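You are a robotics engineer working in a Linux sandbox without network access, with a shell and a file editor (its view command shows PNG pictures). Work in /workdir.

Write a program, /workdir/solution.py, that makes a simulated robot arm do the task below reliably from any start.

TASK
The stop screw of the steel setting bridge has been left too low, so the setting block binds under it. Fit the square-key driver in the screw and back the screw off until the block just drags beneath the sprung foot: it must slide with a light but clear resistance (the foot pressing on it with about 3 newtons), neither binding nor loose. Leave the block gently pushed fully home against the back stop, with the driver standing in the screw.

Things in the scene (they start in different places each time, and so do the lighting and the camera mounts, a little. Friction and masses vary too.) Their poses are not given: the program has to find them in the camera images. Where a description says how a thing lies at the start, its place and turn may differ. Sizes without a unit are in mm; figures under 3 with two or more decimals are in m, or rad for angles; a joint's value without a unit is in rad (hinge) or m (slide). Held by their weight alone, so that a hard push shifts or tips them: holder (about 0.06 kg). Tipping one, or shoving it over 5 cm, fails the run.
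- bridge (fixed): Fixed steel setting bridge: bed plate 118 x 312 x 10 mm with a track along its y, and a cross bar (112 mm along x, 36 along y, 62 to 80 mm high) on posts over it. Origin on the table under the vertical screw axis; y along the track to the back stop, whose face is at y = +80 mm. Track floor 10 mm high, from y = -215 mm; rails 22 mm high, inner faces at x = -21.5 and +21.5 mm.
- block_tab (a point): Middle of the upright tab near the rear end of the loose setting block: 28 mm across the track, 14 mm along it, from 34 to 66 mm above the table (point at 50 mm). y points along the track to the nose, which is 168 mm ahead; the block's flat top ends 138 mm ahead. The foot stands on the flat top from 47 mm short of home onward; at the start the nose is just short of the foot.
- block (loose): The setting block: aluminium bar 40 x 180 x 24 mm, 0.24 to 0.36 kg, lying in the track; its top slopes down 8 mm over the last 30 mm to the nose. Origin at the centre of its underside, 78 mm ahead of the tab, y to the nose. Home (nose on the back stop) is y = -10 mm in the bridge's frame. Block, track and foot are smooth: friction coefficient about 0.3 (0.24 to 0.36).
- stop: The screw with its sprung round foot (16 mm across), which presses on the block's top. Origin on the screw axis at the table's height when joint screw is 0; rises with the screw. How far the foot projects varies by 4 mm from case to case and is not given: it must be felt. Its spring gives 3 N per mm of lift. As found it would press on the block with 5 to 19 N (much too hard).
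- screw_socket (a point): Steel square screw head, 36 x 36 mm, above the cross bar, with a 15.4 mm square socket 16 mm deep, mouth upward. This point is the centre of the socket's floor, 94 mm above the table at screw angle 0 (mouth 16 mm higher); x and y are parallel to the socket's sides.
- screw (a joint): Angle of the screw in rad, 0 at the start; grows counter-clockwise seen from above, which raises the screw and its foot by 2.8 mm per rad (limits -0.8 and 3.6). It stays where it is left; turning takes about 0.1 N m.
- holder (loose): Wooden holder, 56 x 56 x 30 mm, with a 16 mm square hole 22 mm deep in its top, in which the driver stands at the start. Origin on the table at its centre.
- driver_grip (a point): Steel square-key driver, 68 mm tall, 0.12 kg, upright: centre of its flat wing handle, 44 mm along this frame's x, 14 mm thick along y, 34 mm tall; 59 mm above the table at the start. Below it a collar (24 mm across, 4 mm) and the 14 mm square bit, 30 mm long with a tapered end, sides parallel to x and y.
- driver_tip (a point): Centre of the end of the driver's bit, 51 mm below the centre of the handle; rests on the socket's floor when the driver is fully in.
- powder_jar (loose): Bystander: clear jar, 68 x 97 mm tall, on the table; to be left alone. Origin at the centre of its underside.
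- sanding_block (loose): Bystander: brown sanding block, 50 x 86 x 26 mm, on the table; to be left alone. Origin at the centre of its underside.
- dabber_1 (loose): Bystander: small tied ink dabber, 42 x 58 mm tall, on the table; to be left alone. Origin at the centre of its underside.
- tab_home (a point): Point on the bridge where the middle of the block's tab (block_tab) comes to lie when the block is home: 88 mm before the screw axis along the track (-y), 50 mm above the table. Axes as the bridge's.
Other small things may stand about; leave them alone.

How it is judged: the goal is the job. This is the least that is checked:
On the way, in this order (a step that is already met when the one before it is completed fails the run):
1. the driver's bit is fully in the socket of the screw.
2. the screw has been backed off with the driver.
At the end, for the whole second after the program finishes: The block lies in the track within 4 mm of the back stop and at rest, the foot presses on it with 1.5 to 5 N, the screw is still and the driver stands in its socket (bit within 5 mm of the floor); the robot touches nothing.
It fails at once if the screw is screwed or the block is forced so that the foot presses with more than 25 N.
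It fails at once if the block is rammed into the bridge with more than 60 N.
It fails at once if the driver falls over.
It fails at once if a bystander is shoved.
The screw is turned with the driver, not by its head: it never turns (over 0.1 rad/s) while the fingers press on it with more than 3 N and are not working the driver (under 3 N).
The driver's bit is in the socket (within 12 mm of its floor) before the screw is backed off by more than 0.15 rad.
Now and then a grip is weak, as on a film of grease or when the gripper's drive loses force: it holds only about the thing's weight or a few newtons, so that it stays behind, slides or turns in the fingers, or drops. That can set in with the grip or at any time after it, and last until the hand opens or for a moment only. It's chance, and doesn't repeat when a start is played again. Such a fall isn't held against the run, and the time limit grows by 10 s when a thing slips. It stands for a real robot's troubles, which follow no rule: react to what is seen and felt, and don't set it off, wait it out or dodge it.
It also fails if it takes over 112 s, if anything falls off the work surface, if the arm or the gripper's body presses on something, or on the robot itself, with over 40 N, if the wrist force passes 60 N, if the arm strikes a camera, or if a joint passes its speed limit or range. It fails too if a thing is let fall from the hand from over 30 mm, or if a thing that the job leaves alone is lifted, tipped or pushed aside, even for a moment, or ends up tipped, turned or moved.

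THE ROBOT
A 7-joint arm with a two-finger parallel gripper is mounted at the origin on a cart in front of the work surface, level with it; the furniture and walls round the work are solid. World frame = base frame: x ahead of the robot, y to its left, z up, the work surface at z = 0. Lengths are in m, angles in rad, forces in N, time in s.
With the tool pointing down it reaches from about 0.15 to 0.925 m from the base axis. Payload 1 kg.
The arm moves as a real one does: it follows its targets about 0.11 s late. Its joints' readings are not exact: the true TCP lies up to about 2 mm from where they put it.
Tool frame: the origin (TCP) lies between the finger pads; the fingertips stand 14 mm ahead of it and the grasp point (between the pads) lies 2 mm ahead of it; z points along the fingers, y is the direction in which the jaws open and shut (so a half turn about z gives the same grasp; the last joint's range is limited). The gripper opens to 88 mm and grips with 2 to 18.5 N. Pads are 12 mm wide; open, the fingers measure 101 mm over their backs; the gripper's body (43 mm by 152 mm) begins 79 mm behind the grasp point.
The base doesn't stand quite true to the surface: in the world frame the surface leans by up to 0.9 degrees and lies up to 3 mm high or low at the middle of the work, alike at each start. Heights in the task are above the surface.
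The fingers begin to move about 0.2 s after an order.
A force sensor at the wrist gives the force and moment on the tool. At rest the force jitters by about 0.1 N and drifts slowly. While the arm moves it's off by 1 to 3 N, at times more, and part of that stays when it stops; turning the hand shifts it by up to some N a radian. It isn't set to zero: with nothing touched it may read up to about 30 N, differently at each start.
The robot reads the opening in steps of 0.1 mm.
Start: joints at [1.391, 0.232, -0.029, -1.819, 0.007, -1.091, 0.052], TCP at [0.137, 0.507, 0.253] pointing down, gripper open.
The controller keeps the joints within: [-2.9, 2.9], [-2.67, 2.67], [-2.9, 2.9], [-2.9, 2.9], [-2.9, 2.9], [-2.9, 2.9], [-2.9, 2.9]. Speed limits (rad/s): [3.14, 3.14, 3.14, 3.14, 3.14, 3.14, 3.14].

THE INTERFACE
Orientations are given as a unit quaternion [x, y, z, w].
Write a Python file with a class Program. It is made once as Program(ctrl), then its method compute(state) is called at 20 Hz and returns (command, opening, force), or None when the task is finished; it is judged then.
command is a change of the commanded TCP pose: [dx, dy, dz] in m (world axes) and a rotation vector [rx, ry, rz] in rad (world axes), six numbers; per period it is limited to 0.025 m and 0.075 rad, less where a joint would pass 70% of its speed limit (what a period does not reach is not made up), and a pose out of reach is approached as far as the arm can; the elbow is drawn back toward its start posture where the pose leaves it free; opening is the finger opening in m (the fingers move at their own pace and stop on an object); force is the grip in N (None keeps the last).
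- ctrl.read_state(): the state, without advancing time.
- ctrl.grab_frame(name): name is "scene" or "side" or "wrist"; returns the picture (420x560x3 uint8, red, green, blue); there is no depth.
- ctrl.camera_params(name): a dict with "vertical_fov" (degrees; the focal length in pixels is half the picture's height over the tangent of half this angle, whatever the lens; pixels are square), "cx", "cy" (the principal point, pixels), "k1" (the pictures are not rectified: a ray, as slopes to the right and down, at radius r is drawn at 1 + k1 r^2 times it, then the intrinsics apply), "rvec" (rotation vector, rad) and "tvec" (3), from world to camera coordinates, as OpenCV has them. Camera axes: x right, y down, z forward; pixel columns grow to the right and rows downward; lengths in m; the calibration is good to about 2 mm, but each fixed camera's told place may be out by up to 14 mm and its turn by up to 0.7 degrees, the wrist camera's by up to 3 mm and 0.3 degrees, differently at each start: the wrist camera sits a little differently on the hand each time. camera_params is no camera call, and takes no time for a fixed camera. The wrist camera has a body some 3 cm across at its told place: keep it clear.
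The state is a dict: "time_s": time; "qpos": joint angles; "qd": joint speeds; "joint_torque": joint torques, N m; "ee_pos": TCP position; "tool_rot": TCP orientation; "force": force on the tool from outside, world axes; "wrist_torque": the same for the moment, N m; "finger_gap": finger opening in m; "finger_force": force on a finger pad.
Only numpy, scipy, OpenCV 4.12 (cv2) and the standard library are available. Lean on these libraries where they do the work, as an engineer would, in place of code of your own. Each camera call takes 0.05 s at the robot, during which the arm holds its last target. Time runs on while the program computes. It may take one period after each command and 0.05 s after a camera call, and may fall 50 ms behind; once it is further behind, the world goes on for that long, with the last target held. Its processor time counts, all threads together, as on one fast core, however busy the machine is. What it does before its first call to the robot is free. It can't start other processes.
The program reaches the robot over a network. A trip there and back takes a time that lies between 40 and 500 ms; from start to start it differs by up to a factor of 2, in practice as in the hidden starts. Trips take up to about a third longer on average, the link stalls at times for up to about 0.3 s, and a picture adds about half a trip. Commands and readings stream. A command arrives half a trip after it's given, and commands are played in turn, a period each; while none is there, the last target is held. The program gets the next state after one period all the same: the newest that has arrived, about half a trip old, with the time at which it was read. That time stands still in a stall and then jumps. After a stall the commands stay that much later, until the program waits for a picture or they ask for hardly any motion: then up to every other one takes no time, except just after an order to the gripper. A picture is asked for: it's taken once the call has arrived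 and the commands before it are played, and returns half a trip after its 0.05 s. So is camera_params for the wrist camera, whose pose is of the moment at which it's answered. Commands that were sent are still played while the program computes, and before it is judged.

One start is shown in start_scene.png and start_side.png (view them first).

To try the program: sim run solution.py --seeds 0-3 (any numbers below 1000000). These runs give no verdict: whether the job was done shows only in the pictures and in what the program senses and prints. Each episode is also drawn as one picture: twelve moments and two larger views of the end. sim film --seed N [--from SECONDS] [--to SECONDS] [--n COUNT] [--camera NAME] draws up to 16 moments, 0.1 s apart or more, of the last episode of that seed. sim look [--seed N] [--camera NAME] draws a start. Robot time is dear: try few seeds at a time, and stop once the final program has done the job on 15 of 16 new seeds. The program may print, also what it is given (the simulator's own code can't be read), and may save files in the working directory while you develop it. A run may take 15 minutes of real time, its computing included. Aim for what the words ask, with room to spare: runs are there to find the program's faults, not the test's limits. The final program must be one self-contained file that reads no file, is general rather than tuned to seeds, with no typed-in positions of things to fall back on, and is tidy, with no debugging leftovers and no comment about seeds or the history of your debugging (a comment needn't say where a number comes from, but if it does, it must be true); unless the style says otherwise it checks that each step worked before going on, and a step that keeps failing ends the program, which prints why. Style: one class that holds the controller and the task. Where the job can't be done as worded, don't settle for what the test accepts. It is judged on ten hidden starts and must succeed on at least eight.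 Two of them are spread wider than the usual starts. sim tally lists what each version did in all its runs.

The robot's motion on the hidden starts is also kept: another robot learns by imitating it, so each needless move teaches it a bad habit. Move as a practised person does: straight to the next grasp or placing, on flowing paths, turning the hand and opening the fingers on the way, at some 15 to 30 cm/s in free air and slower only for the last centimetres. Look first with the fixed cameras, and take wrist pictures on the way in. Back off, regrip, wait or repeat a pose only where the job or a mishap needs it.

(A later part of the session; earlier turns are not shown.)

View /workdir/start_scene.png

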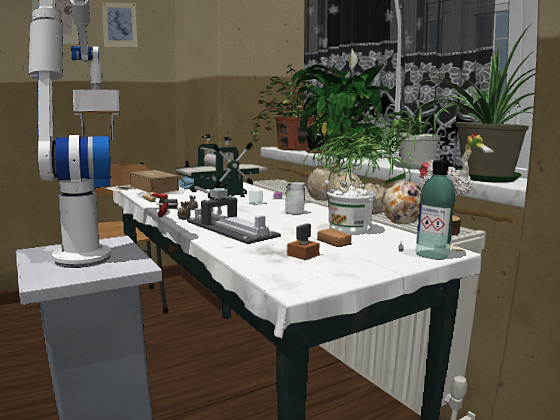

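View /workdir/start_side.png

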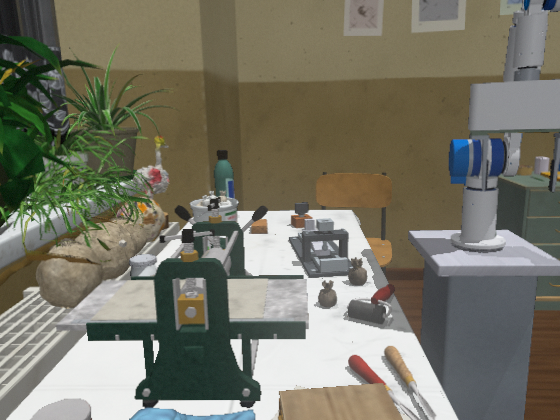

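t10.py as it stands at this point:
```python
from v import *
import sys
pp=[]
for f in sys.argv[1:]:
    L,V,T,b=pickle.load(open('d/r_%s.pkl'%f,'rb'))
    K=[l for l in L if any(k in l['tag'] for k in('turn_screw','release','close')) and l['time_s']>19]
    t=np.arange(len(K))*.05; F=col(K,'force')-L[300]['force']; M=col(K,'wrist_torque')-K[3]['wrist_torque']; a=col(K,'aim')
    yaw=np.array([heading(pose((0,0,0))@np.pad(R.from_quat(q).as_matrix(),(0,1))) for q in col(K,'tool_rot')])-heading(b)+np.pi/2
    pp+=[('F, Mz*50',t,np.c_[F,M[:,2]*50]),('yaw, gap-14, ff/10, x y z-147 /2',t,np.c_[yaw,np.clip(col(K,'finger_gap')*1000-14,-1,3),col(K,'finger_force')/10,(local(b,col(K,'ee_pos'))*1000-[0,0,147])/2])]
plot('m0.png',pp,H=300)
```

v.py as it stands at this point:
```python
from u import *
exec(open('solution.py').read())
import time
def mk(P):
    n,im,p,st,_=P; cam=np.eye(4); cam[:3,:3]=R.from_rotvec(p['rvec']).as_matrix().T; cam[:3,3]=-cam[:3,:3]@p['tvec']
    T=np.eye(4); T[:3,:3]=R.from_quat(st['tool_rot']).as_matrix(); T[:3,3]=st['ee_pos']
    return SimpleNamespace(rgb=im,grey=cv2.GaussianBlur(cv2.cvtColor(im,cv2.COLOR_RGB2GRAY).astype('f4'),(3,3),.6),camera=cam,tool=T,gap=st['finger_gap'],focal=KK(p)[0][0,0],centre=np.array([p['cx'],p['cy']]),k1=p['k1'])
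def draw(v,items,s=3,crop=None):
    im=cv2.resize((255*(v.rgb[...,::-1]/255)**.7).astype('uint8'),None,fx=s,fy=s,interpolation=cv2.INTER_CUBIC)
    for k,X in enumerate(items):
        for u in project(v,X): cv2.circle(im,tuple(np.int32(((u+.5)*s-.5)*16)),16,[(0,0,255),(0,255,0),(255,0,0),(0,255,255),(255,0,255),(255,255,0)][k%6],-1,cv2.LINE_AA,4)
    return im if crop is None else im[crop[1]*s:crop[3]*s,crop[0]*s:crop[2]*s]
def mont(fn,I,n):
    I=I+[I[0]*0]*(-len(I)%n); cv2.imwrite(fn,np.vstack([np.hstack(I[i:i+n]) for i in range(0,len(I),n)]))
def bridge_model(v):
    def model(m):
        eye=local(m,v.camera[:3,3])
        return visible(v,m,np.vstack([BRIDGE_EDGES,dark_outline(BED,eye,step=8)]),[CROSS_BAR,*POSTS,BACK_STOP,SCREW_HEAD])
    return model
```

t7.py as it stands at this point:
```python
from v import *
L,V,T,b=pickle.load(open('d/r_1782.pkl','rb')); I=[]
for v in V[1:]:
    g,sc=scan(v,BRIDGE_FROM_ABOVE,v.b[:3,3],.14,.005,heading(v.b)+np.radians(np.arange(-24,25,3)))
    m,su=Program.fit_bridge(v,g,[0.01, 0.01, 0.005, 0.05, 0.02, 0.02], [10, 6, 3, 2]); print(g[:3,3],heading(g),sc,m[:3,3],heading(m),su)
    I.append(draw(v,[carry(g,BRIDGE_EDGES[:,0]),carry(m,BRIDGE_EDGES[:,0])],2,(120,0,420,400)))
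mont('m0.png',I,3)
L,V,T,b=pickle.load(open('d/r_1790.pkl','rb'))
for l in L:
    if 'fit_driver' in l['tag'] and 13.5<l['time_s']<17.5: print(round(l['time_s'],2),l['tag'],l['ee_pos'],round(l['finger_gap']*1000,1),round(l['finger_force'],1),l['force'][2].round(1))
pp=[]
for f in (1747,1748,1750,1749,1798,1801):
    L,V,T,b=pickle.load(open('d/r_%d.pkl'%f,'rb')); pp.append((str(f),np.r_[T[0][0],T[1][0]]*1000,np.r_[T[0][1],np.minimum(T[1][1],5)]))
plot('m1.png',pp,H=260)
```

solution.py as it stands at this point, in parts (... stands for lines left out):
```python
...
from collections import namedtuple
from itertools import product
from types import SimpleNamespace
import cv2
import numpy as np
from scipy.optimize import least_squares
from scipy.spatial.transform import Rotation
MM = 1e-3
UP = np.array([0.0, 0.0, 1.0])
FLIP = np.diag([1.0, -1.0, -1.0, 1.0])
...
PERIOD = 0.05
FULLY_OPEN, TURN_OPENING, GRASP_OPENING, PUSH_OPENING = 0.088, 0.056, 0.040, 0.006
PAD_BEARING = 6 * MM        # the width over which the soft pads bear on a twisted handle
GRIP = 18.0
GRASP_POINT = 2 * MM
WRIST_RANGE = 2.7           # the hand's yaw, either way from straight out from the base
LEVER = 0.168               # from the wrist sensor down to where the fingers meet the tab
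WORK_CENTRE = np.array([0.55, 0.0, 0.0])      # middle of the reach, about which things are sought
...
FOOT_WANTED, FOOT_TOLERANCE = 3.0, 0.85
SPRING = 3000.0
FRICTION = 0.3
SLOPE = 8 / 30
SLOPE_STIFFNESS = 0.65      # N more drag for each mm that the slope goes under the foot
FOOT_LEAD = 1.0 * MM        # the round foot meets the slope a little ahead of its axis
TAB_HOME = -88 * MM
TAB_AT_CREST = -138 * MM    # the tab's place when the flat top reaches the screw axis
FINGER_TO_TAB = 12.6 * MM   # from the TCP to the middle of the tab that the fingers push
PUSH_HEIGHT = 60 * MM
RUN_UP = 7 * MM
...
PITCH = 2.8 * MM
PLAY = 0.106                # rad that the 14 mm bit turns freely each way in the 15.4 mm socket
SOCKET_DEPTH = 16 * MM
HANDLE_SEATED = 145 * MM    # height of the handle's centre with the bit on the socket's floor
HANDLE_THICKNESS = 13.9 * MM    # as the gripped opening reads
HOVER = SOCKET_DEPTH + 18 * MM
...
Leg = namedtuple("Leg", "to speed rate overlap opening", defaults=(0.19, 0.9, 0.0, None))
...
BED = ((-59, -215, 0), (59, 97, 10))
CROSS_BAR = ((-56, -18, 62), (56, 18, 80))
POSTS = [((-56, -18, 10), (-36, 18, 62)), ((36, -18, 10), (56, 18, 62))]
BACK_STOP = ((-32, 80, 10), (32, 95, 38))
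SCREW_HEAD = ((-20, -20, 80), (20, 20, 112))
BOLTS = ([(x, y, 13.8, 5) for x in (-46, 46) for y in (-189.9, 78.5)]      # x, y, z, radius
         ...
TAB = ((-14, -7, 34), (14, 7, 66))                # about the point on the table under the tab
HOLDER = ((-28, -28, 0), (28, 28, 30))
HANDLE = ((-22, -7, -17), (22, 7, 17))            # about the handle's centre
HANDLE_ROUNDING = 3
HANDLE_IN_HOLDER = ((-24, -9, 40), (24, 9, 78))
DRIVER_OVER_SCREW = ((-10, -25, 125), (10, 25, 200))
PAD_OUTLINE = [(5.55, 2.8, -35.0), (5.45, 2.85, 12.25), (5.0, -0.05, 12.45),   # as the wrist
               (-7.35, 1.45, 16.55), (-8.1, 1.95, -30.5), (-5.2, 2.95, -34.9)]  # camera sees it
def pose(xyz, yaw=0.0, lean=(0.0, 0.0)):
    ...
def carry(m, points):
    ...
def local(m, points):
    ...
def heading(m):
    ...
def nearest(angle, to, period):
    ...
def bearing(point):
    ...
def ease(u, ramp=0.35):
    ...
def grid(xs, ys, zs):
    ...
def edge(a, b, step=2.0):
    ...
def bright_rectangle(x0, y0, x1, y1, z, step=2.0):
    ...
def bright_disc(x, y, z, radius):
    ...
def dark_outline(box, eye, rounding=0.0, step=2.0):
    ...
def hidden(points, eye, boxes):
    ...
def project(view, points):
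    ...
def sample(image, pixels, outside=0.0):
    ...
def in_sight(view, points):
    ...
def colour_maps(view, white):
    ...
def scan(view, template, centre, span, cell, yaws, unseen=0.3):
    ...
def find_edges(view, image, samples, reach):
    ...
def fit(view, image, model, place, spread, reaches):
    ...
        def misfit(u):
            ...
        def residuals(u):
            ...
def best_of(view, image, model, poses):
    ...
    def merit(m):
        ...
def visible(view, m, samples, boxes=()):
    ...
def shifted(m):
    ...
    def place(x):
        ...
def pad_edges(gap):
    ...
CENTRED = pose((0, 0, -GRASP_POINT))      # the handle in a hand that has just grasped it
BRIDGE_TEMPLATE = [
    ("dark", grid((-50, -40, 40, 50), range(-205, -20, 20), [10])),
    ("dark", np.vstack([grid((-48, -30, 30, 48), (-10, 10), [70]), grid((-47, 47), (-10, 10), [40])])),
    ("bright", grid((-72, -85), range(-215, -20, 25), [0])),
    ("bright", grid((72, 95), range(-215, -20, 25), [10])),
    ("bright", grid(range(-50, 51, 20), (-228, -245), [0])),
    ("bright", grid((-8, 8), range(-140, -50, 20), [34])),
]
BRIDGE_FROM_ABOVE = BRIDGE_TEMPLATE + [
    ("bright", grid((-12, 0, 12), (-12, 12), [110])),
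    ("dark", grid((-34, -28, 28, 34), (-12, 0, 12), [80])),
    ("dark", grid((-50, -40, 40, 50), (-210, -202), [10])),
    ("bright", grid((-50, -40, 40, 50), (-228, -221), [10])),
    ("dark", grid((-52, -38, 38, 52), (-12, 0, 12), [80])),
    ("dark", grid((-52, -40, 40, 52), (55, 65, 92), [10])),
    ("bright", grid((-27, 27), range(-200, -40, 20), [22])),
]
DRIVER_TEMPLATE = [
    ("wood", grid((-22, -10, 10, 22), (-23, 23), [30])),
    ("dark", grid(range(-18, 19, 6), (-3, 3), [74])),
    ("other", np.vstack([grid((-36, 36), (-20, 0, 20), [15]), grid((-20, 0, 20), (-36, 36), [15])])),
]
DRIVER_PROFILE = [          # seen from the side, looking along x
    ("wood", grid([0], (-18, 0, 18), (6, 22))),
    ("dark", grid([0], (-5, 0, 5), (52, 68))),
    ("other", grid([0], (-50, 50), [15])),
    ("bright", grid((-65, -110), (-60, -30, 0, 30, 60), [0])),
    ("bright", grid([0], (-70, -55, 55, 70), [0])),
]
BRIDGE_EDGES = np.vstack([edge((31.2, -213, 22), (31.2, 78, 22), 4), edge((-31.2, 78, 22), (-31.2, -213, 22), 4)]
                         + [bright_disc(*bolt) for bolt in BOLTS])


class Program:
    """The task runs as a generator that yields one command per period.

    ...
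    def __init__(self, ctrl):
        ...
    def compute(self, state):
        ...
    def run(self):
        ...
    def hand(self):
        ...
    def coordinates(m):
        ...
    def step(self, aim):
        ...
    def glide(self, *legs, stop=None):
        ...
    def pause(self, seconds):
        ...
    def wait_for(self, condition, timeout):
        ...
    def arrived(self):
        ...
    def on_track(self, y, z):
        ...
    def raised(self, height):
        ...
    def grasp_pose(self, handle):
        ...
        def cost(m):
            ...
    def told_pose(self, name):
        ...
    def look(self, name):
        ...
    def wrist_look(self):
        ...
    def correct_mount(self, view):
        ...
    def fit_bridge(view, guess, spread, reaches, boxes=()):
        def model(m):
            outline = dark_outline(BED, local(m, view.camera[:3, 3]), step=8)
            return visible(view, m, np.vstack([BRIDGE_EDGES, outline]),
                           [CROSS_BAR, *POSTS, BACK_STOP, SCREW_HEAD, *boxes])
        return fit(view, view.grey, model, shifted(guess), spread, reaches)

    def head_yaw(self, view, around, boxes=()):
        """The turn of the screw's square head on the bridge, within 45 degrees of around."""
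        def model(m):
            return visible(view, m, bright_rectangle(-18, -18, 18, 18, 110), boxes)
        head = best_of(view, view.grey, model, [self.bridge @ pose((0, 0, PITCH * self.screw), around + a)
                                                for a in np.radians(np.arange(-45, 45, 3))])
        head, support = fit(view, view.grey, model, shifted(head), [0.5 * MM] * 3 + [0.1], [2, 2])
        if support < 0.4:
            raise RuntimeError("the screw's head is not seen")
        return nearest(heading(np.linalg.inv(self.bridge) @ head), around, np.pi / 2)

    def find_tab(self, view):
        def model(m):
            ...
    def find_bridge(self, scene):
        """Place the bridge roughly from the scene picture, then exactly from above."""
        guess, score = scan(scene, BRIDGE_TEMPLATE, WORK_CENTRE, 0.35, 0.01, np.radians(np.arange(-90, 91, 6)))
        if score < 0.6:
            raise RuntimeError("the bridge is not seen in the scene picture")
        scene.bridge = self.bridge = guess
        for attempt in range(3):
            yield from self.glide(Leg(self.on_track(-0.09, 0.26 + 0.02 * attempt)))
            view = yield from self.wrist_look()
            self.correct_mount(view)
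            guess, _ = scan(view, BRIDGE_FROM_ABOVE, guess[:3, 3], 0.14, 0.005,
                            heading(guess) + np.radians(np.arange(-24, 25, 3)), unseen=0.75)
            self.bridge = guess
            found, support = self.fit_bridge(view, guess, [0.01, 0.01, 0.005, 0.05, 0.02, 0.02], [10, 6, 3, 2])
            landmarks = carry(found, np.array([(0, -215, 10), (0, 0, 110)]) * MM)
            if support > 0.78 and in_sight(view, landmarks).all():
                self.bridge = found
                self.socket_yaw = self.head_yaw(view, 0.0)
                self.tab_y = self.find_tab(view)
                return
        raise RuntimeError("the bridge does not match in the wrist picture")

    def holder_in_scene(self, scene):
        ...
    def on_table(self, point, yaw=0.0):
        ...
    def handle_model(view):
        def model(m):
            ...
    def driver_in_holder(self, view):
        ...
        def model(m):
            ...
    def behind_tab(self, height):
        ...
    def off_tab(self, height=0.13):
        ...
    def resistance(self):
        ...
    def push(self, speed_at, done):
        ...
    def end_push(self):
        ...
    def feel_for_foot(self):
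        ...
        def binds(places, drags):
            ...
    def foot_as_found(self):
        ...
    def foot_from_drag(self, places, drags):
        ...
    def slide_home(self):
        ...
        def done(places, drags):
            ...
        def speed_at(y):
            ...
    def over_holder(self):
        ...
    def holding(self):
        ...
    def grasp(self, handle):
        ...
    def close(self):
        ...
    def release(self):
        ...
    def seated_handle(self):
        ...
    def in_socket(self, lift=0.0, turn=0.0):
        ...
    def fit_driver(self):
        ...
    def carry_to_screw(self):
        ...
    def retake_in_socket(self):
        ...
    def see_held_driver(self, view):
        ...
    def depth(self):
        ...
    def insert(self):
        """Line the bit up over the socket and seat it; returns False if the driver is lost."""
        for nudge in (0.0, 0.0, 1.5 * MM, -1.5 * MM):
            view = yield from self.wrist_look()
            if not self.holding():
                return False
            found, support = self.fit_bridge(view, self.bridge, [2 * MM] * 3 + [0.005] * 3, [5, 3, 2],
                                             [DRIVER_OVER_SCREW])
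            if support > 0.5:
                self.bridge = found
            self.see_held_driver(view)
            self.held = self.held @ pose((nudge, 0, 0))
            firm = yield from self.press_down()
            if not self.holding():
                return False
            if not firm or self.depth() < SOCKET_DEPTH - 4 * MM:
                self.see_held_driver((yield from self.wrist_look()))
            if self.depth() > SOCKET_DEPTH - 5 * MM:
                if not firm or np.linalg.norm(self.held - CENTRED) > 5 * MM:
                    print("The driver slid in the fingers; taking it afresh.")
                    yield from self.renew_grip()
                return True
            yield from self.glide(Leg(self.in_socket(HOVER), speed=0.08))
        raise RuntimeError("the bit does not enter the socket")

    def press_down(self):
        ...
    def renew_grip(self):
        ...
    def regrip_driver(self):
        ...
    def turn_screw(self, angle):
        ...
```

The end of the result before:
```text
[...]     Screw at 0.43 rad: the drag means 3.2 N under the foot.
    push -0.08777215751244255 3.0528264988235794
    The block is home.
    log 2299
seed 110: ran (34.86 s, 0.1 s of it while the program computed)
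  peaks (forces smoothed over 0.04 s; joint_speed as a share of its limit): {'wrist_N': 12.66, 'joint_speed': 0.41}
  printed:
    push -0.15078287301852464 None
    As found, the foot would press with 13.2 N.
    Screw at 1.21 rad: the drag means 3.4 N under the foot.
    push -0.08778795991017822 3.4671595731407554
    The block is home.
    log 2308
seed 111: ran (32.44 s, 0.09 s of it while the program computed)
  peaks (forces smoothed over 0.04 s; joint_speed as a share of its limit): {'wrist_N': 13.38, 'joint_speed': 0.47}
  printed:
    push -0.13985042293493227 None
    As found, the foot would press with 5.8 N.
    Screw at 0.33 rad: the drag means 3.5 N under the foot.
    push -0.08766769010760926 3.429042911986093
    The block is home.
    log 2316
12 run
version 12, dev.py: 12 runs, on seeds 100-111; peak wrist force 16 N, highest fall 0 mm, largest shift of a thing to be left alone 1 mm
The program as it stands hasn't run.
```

```bash
cd /workdir; sed -i 's/r_1782/r_2291/; s/for v in V\[1:\]/for v in V[1:4]/; s/25,3)))/25,3)),.75)/; /^L,V,T,b=pickle.load(open(.d.r_1790/,$d' t7.py; sed -i 's/(120,0,420,400)/(100,0,460,400)/' t7.py; python t7.py; cp m0.png m2.png; python t10.py 2283;  python -c "
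from v import *
L,V,T,b=pickle.load(open('d/r_2283.pkl','rb')); print([(round(l['time_s'],1),round(l['finger_gap']*1000,1),round(l['finger_force'],1)) for l in L if 'turn' in l['tag']][::2])
for t in T: print(np.c_[t[0]*1000,t[1]][::2][-16:].T.round(1))
I=[]
for f in sorted(glob.glob('d/r_*')):
    L,V,T,b=pickle.load(open(f,'rb')); print(f,len(V))
    if T: I.append(cv2.resize(np.clip(cv2.absdiff(V[0].rgb,V[-1].rgb)[160:310,140:440].astype(int)*4,0,255).astype('uint8'),None,fx=2,fy=2))
mont('m1.png',I,3)
"
```

View /workdir/m2.png

View /workdir/m1.png

```text
[0.465 0.01  0.   ] -0.15707963267948966 0.7328512 [ 0.4642  0.0185 -0.0012] -0.09008185528469415 0.5875
[0.465 0.015 0.   ] -0.10471975511965977 0.7571121 [ 0.4652  0.0184 -0.0009] -0.09042324753622404 0.5807453416149069
[0.465 0.015 0.   ] -0.10471975511965977 0.7716639 [ 0.4651  0.0182 -0.0013] -0.08967467912495289 0.5869565217391305
[(23.5, 13.9, 18.0), (23.6, 13.9, 18.0), (23.7, 13.9, 18.0), (23.8, 13.9, 18.0), (23.9, 13.9, 18.0), (24.0, 13.9, 18.0), (24.1, 13.9, 18.0), (24.2, 13.9, 18.0), (24.3, 13.9, 18.0), (24.4, 13.9, 18.0), (24.5, 13.9, 18.0), (24.6, 13.9, 18.0), (24.7, 13.9, 18.0), (24.8, 13.9, 18.0), (32.9, 14.0, 17.7), (33.0, 14.0, 17.8), (33.1, 14.0, 17.7), (33.2, 14.0, 17.7), (33.3, 14.0, 17.7), (33.4, 13.9, 17.7), (33.5, 13.9, 17.6), (33.6, 13.9, 17.6), (33.7, 13.9, 17.6), (33.8, 13.9, 17.6)]
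[[-157.4 -156.4 -155.3 -154.5 -153.2 -152.2 -151.5 -150.3 -149.2 -148.4 -147.7 -147.  -146.2 -145.7 -144.9 -144. ]
 [   1.4    1.3    1.3    0.9    1.2    1.     1.2    1.1    1.2    1.5    2.     2.4    2.9    3.4    3.9    3.5]]
[[-142.5 -141.2 -140.  -138.2 -136.9 -134.5 -133.1 -131.3 -129.8 -128.3 -127.2 -125.6 -124.4 -122.8 -121.5]
 [   2.6    3.1    3.8    4.     4.     4.     4.2    4.     4.     3.9    4.     3.9    3.8    3.9    3.7]]
[[-103.9 -101.9  -99.6  -96.6  -94.8  -91.9  -90.   -88.7  -88.1  -88.   -88.   -87.9  -87.9  -87.9  -87.9  -87.8]
 [   2.6    2.9    2.8    2.8    2.9    2.9    2.8    2.8    2.7    4.2    5.4    6.3    7.     7.8    8.2    8.9]]
d/r_2224.pkl 5
d/r_2225.pkl 5
d/r_2226.pkl 5
d/r_2228.pkl 5
d/r_2259.pkl 6
d/r_2262.pkl 6
d/r_2265.pkl 5
d/r_2283.pkl 6
d/r_2291.pkl 5
d/r_2299.pkl 5
d/r_2308.pkl 5
d/r_2316.pkl 5
```

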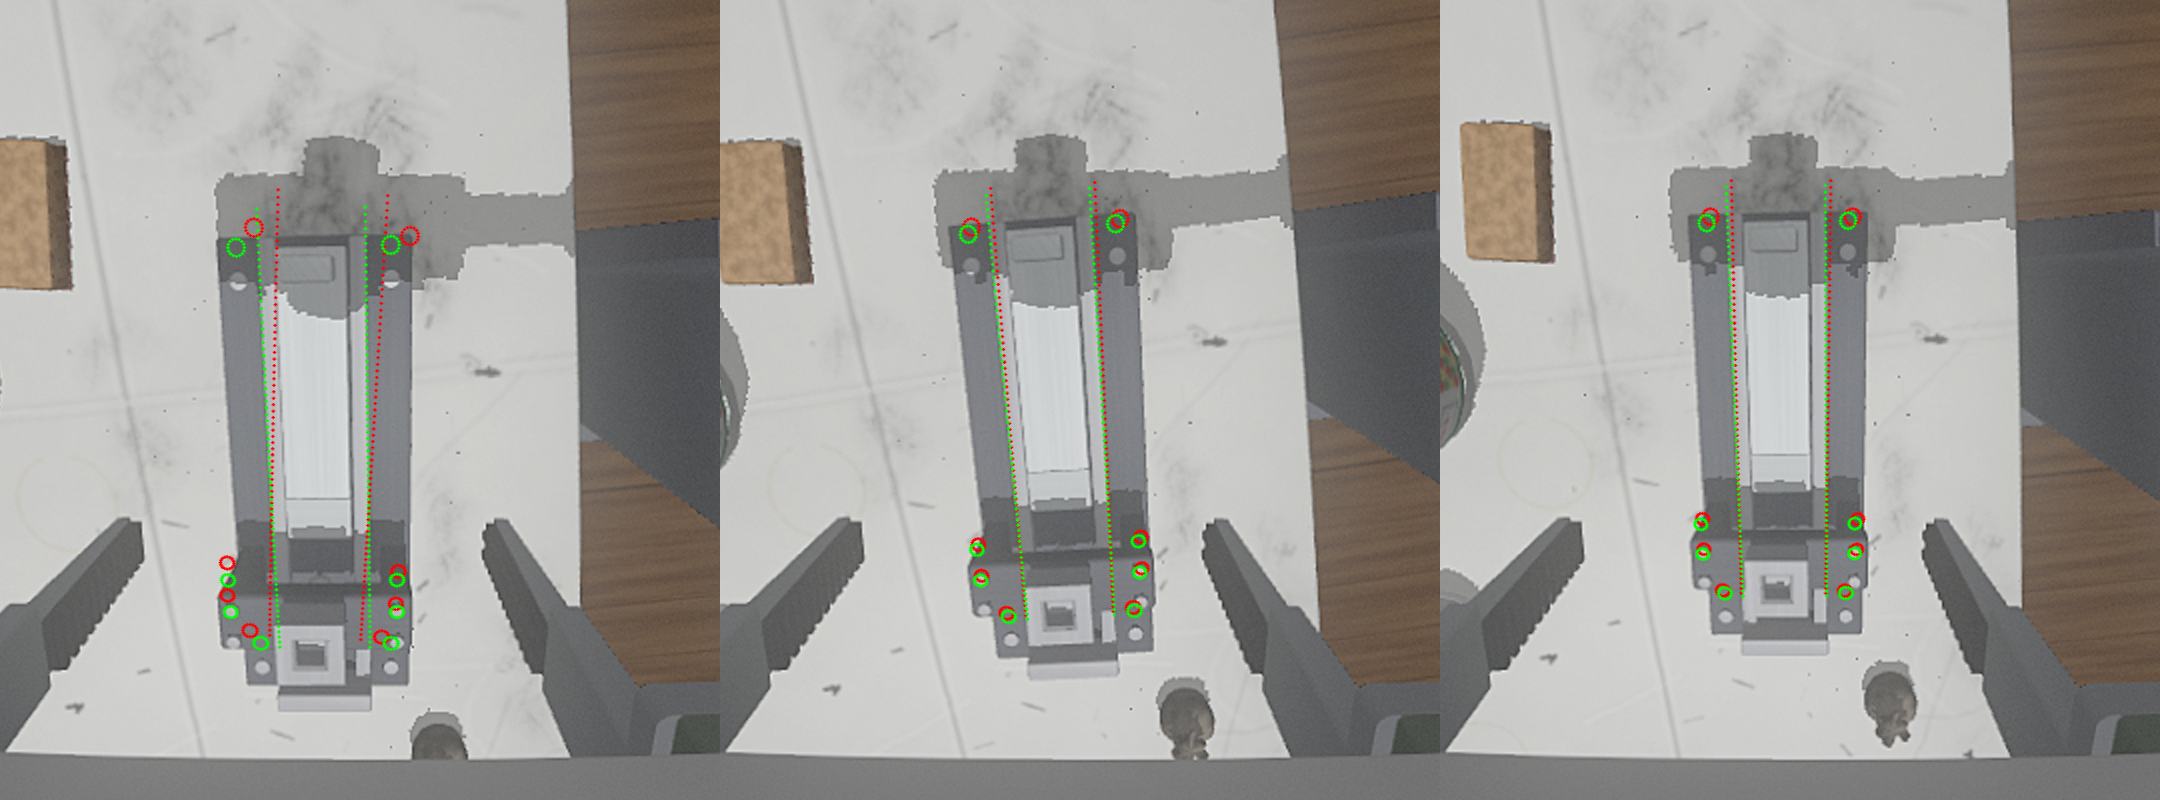

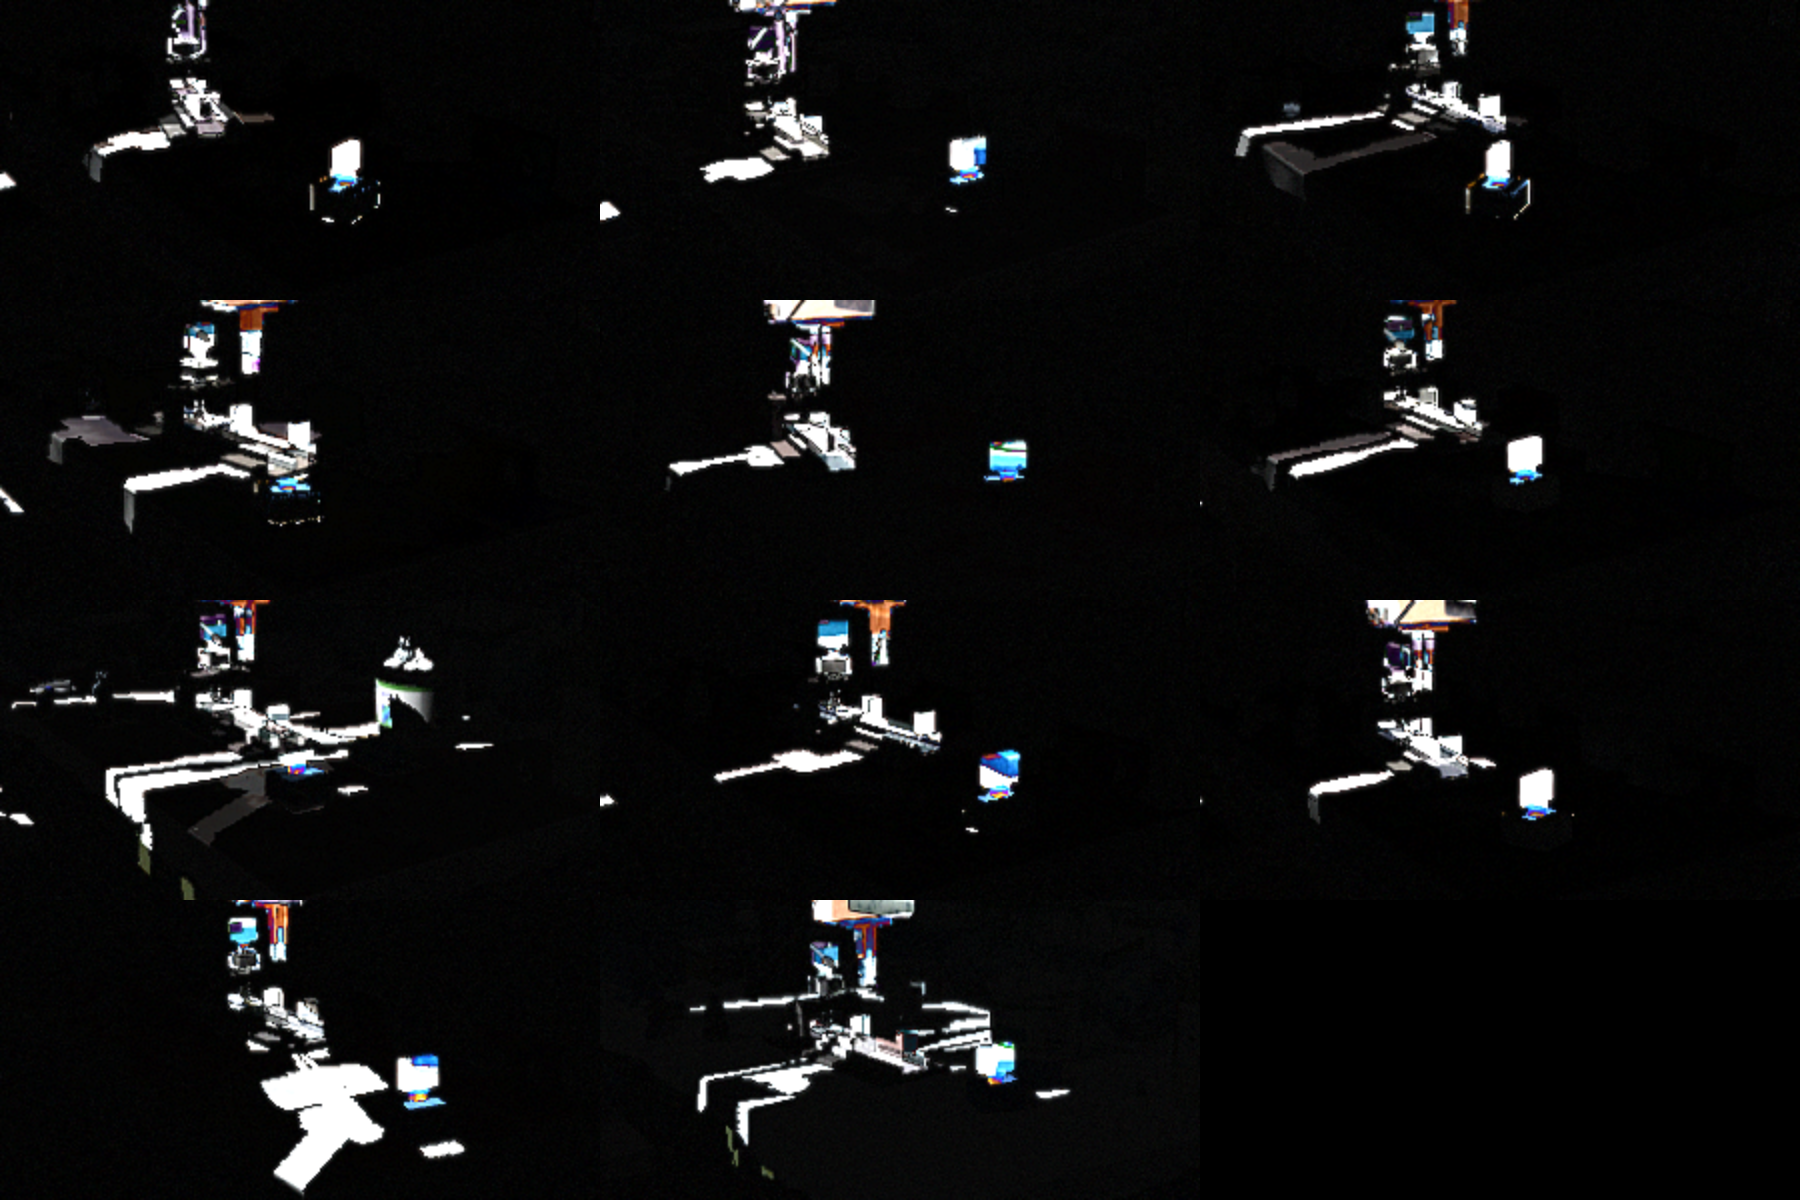

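```bash
cd /workdir; python - <<'E'
s=open('solution.py').read()
a=s.index("            guess, _ = scan(view, BRIDGE_FROM_ABOVE"); b=s.index("            landmarks =")
s=s[:a]+'''            self.bridge, support = self.bridge_from_above(view, self.bridge)
'''+s[b:]
s=s.replace("carry(found, np.array([(0, -215","carry(self.bridge, np.array([(0, -215").replace('''.all():
                self.bridge = found
''','''.all():
''')
s=s.replace('''    def head_yaw(''','''    def bridge_from_above(self, view, near):
        """Find the bridge by its shades, line up its long edges, slide it along them until the
        bolt heads match (shadows can displace it that way), and fit it in full."""
        guess, _ = scan(view, BRIDGE_FROM_ABOVE, near[:3, 3] * (1, 1, 0), 0.14, 0.005,
                        heading(near) + np.radians(np.arange(-24, 25, 3)), unseen=0.75)
        guess, _ = self.fit_bridge(view, guess, [0.01, 0.001, 0.003, 0.05], [14, 6, 3])
        guess = best_of(view, view.grey, lambda m: BOLT_EDGES,
                        [guess @ pose((0, y * MM, 0)) for y in range(-120, 121, 2)])
        return self.fit_bridge(view, guess, [0.005, 0.005, 0.005, 0.02, 0.02, 0.02], [5, 3, 2])

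    def head_yaw(''')
a=s.index("BRIDGE_EDGES = "); b=s.index("\n\n\nclass Program")
s=s[:a]+'''BOLT_EDGES = np.vstack([bright_disc(*bolt) for bolt in BOLTS])
RAIL_EDGES = np.vstack([edge((31.2, -213, 22), (31.2, 78, 22), 4), edge((-31.2, 78, 22), (-31.2, -213, 22), 4)])'''+s[b:]
s=s.replace("np.vstack([BRIDGE_EDGES, outline])","np.vstack([BOLT_EDGES, RAIL_EDGES, outline])")
open('solution.py','w').write(s)
E
cat > t11.py <<'E'
from v import *
I=[]
for f in sorted(glob.glob('d/r_*')+glob.glob('old/r_*')):
    L,V,T,b=pickle.load(open(f,'rb')); p=Program.__new__(Program); p.screw=0; v=V[1]; t=time.time()
    p.bridge,su=p.bridge_from_above(v,V[0].bridge); t=time.time()-t
    s='%s su %.2f t %.2f'%(f,su,t); hy=p.head_yaw(v,0.); s+=' head %.3f'%hy
    ty=p.find_tab(v); s+=' tab %.1f'%(ty*1000)+(' first %.1f'%(T[0][0][0]*1000) if T else '')
    hov=[w for w in V[2:] if abs(w.gap-.014)<.001]
    if hov: p.bridge=b; s+=' hover head %.3f'%p.head_yaw(hov[0],0.)
    s+=' '+str([round(w.t,1) for w in V])
    print(s)
    if abs(hy)>.03:
        u=project(v,carry(b,[0,0,.11])).astype(int); I.append(draw(v,[carry(b@pose((0,0,0),hy),bright_rectangle(-18,-18,18,18,110)[:,0])],6,(u[0]-45,u[1]-45,u[0]+45,u[1]+45)))
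mont('m0.png',I,3)
E
python t11.py
```

View /workdir/m0.png

```text
Traceback (most recent call last):
  File "/workdir/t11.py", line 10, in <module>
    s+=' '+str([round(w.t,1) for w in V])
                      ^^^
AttributeError: 'types.SimpleNamespace' object has no attribute 't'
```

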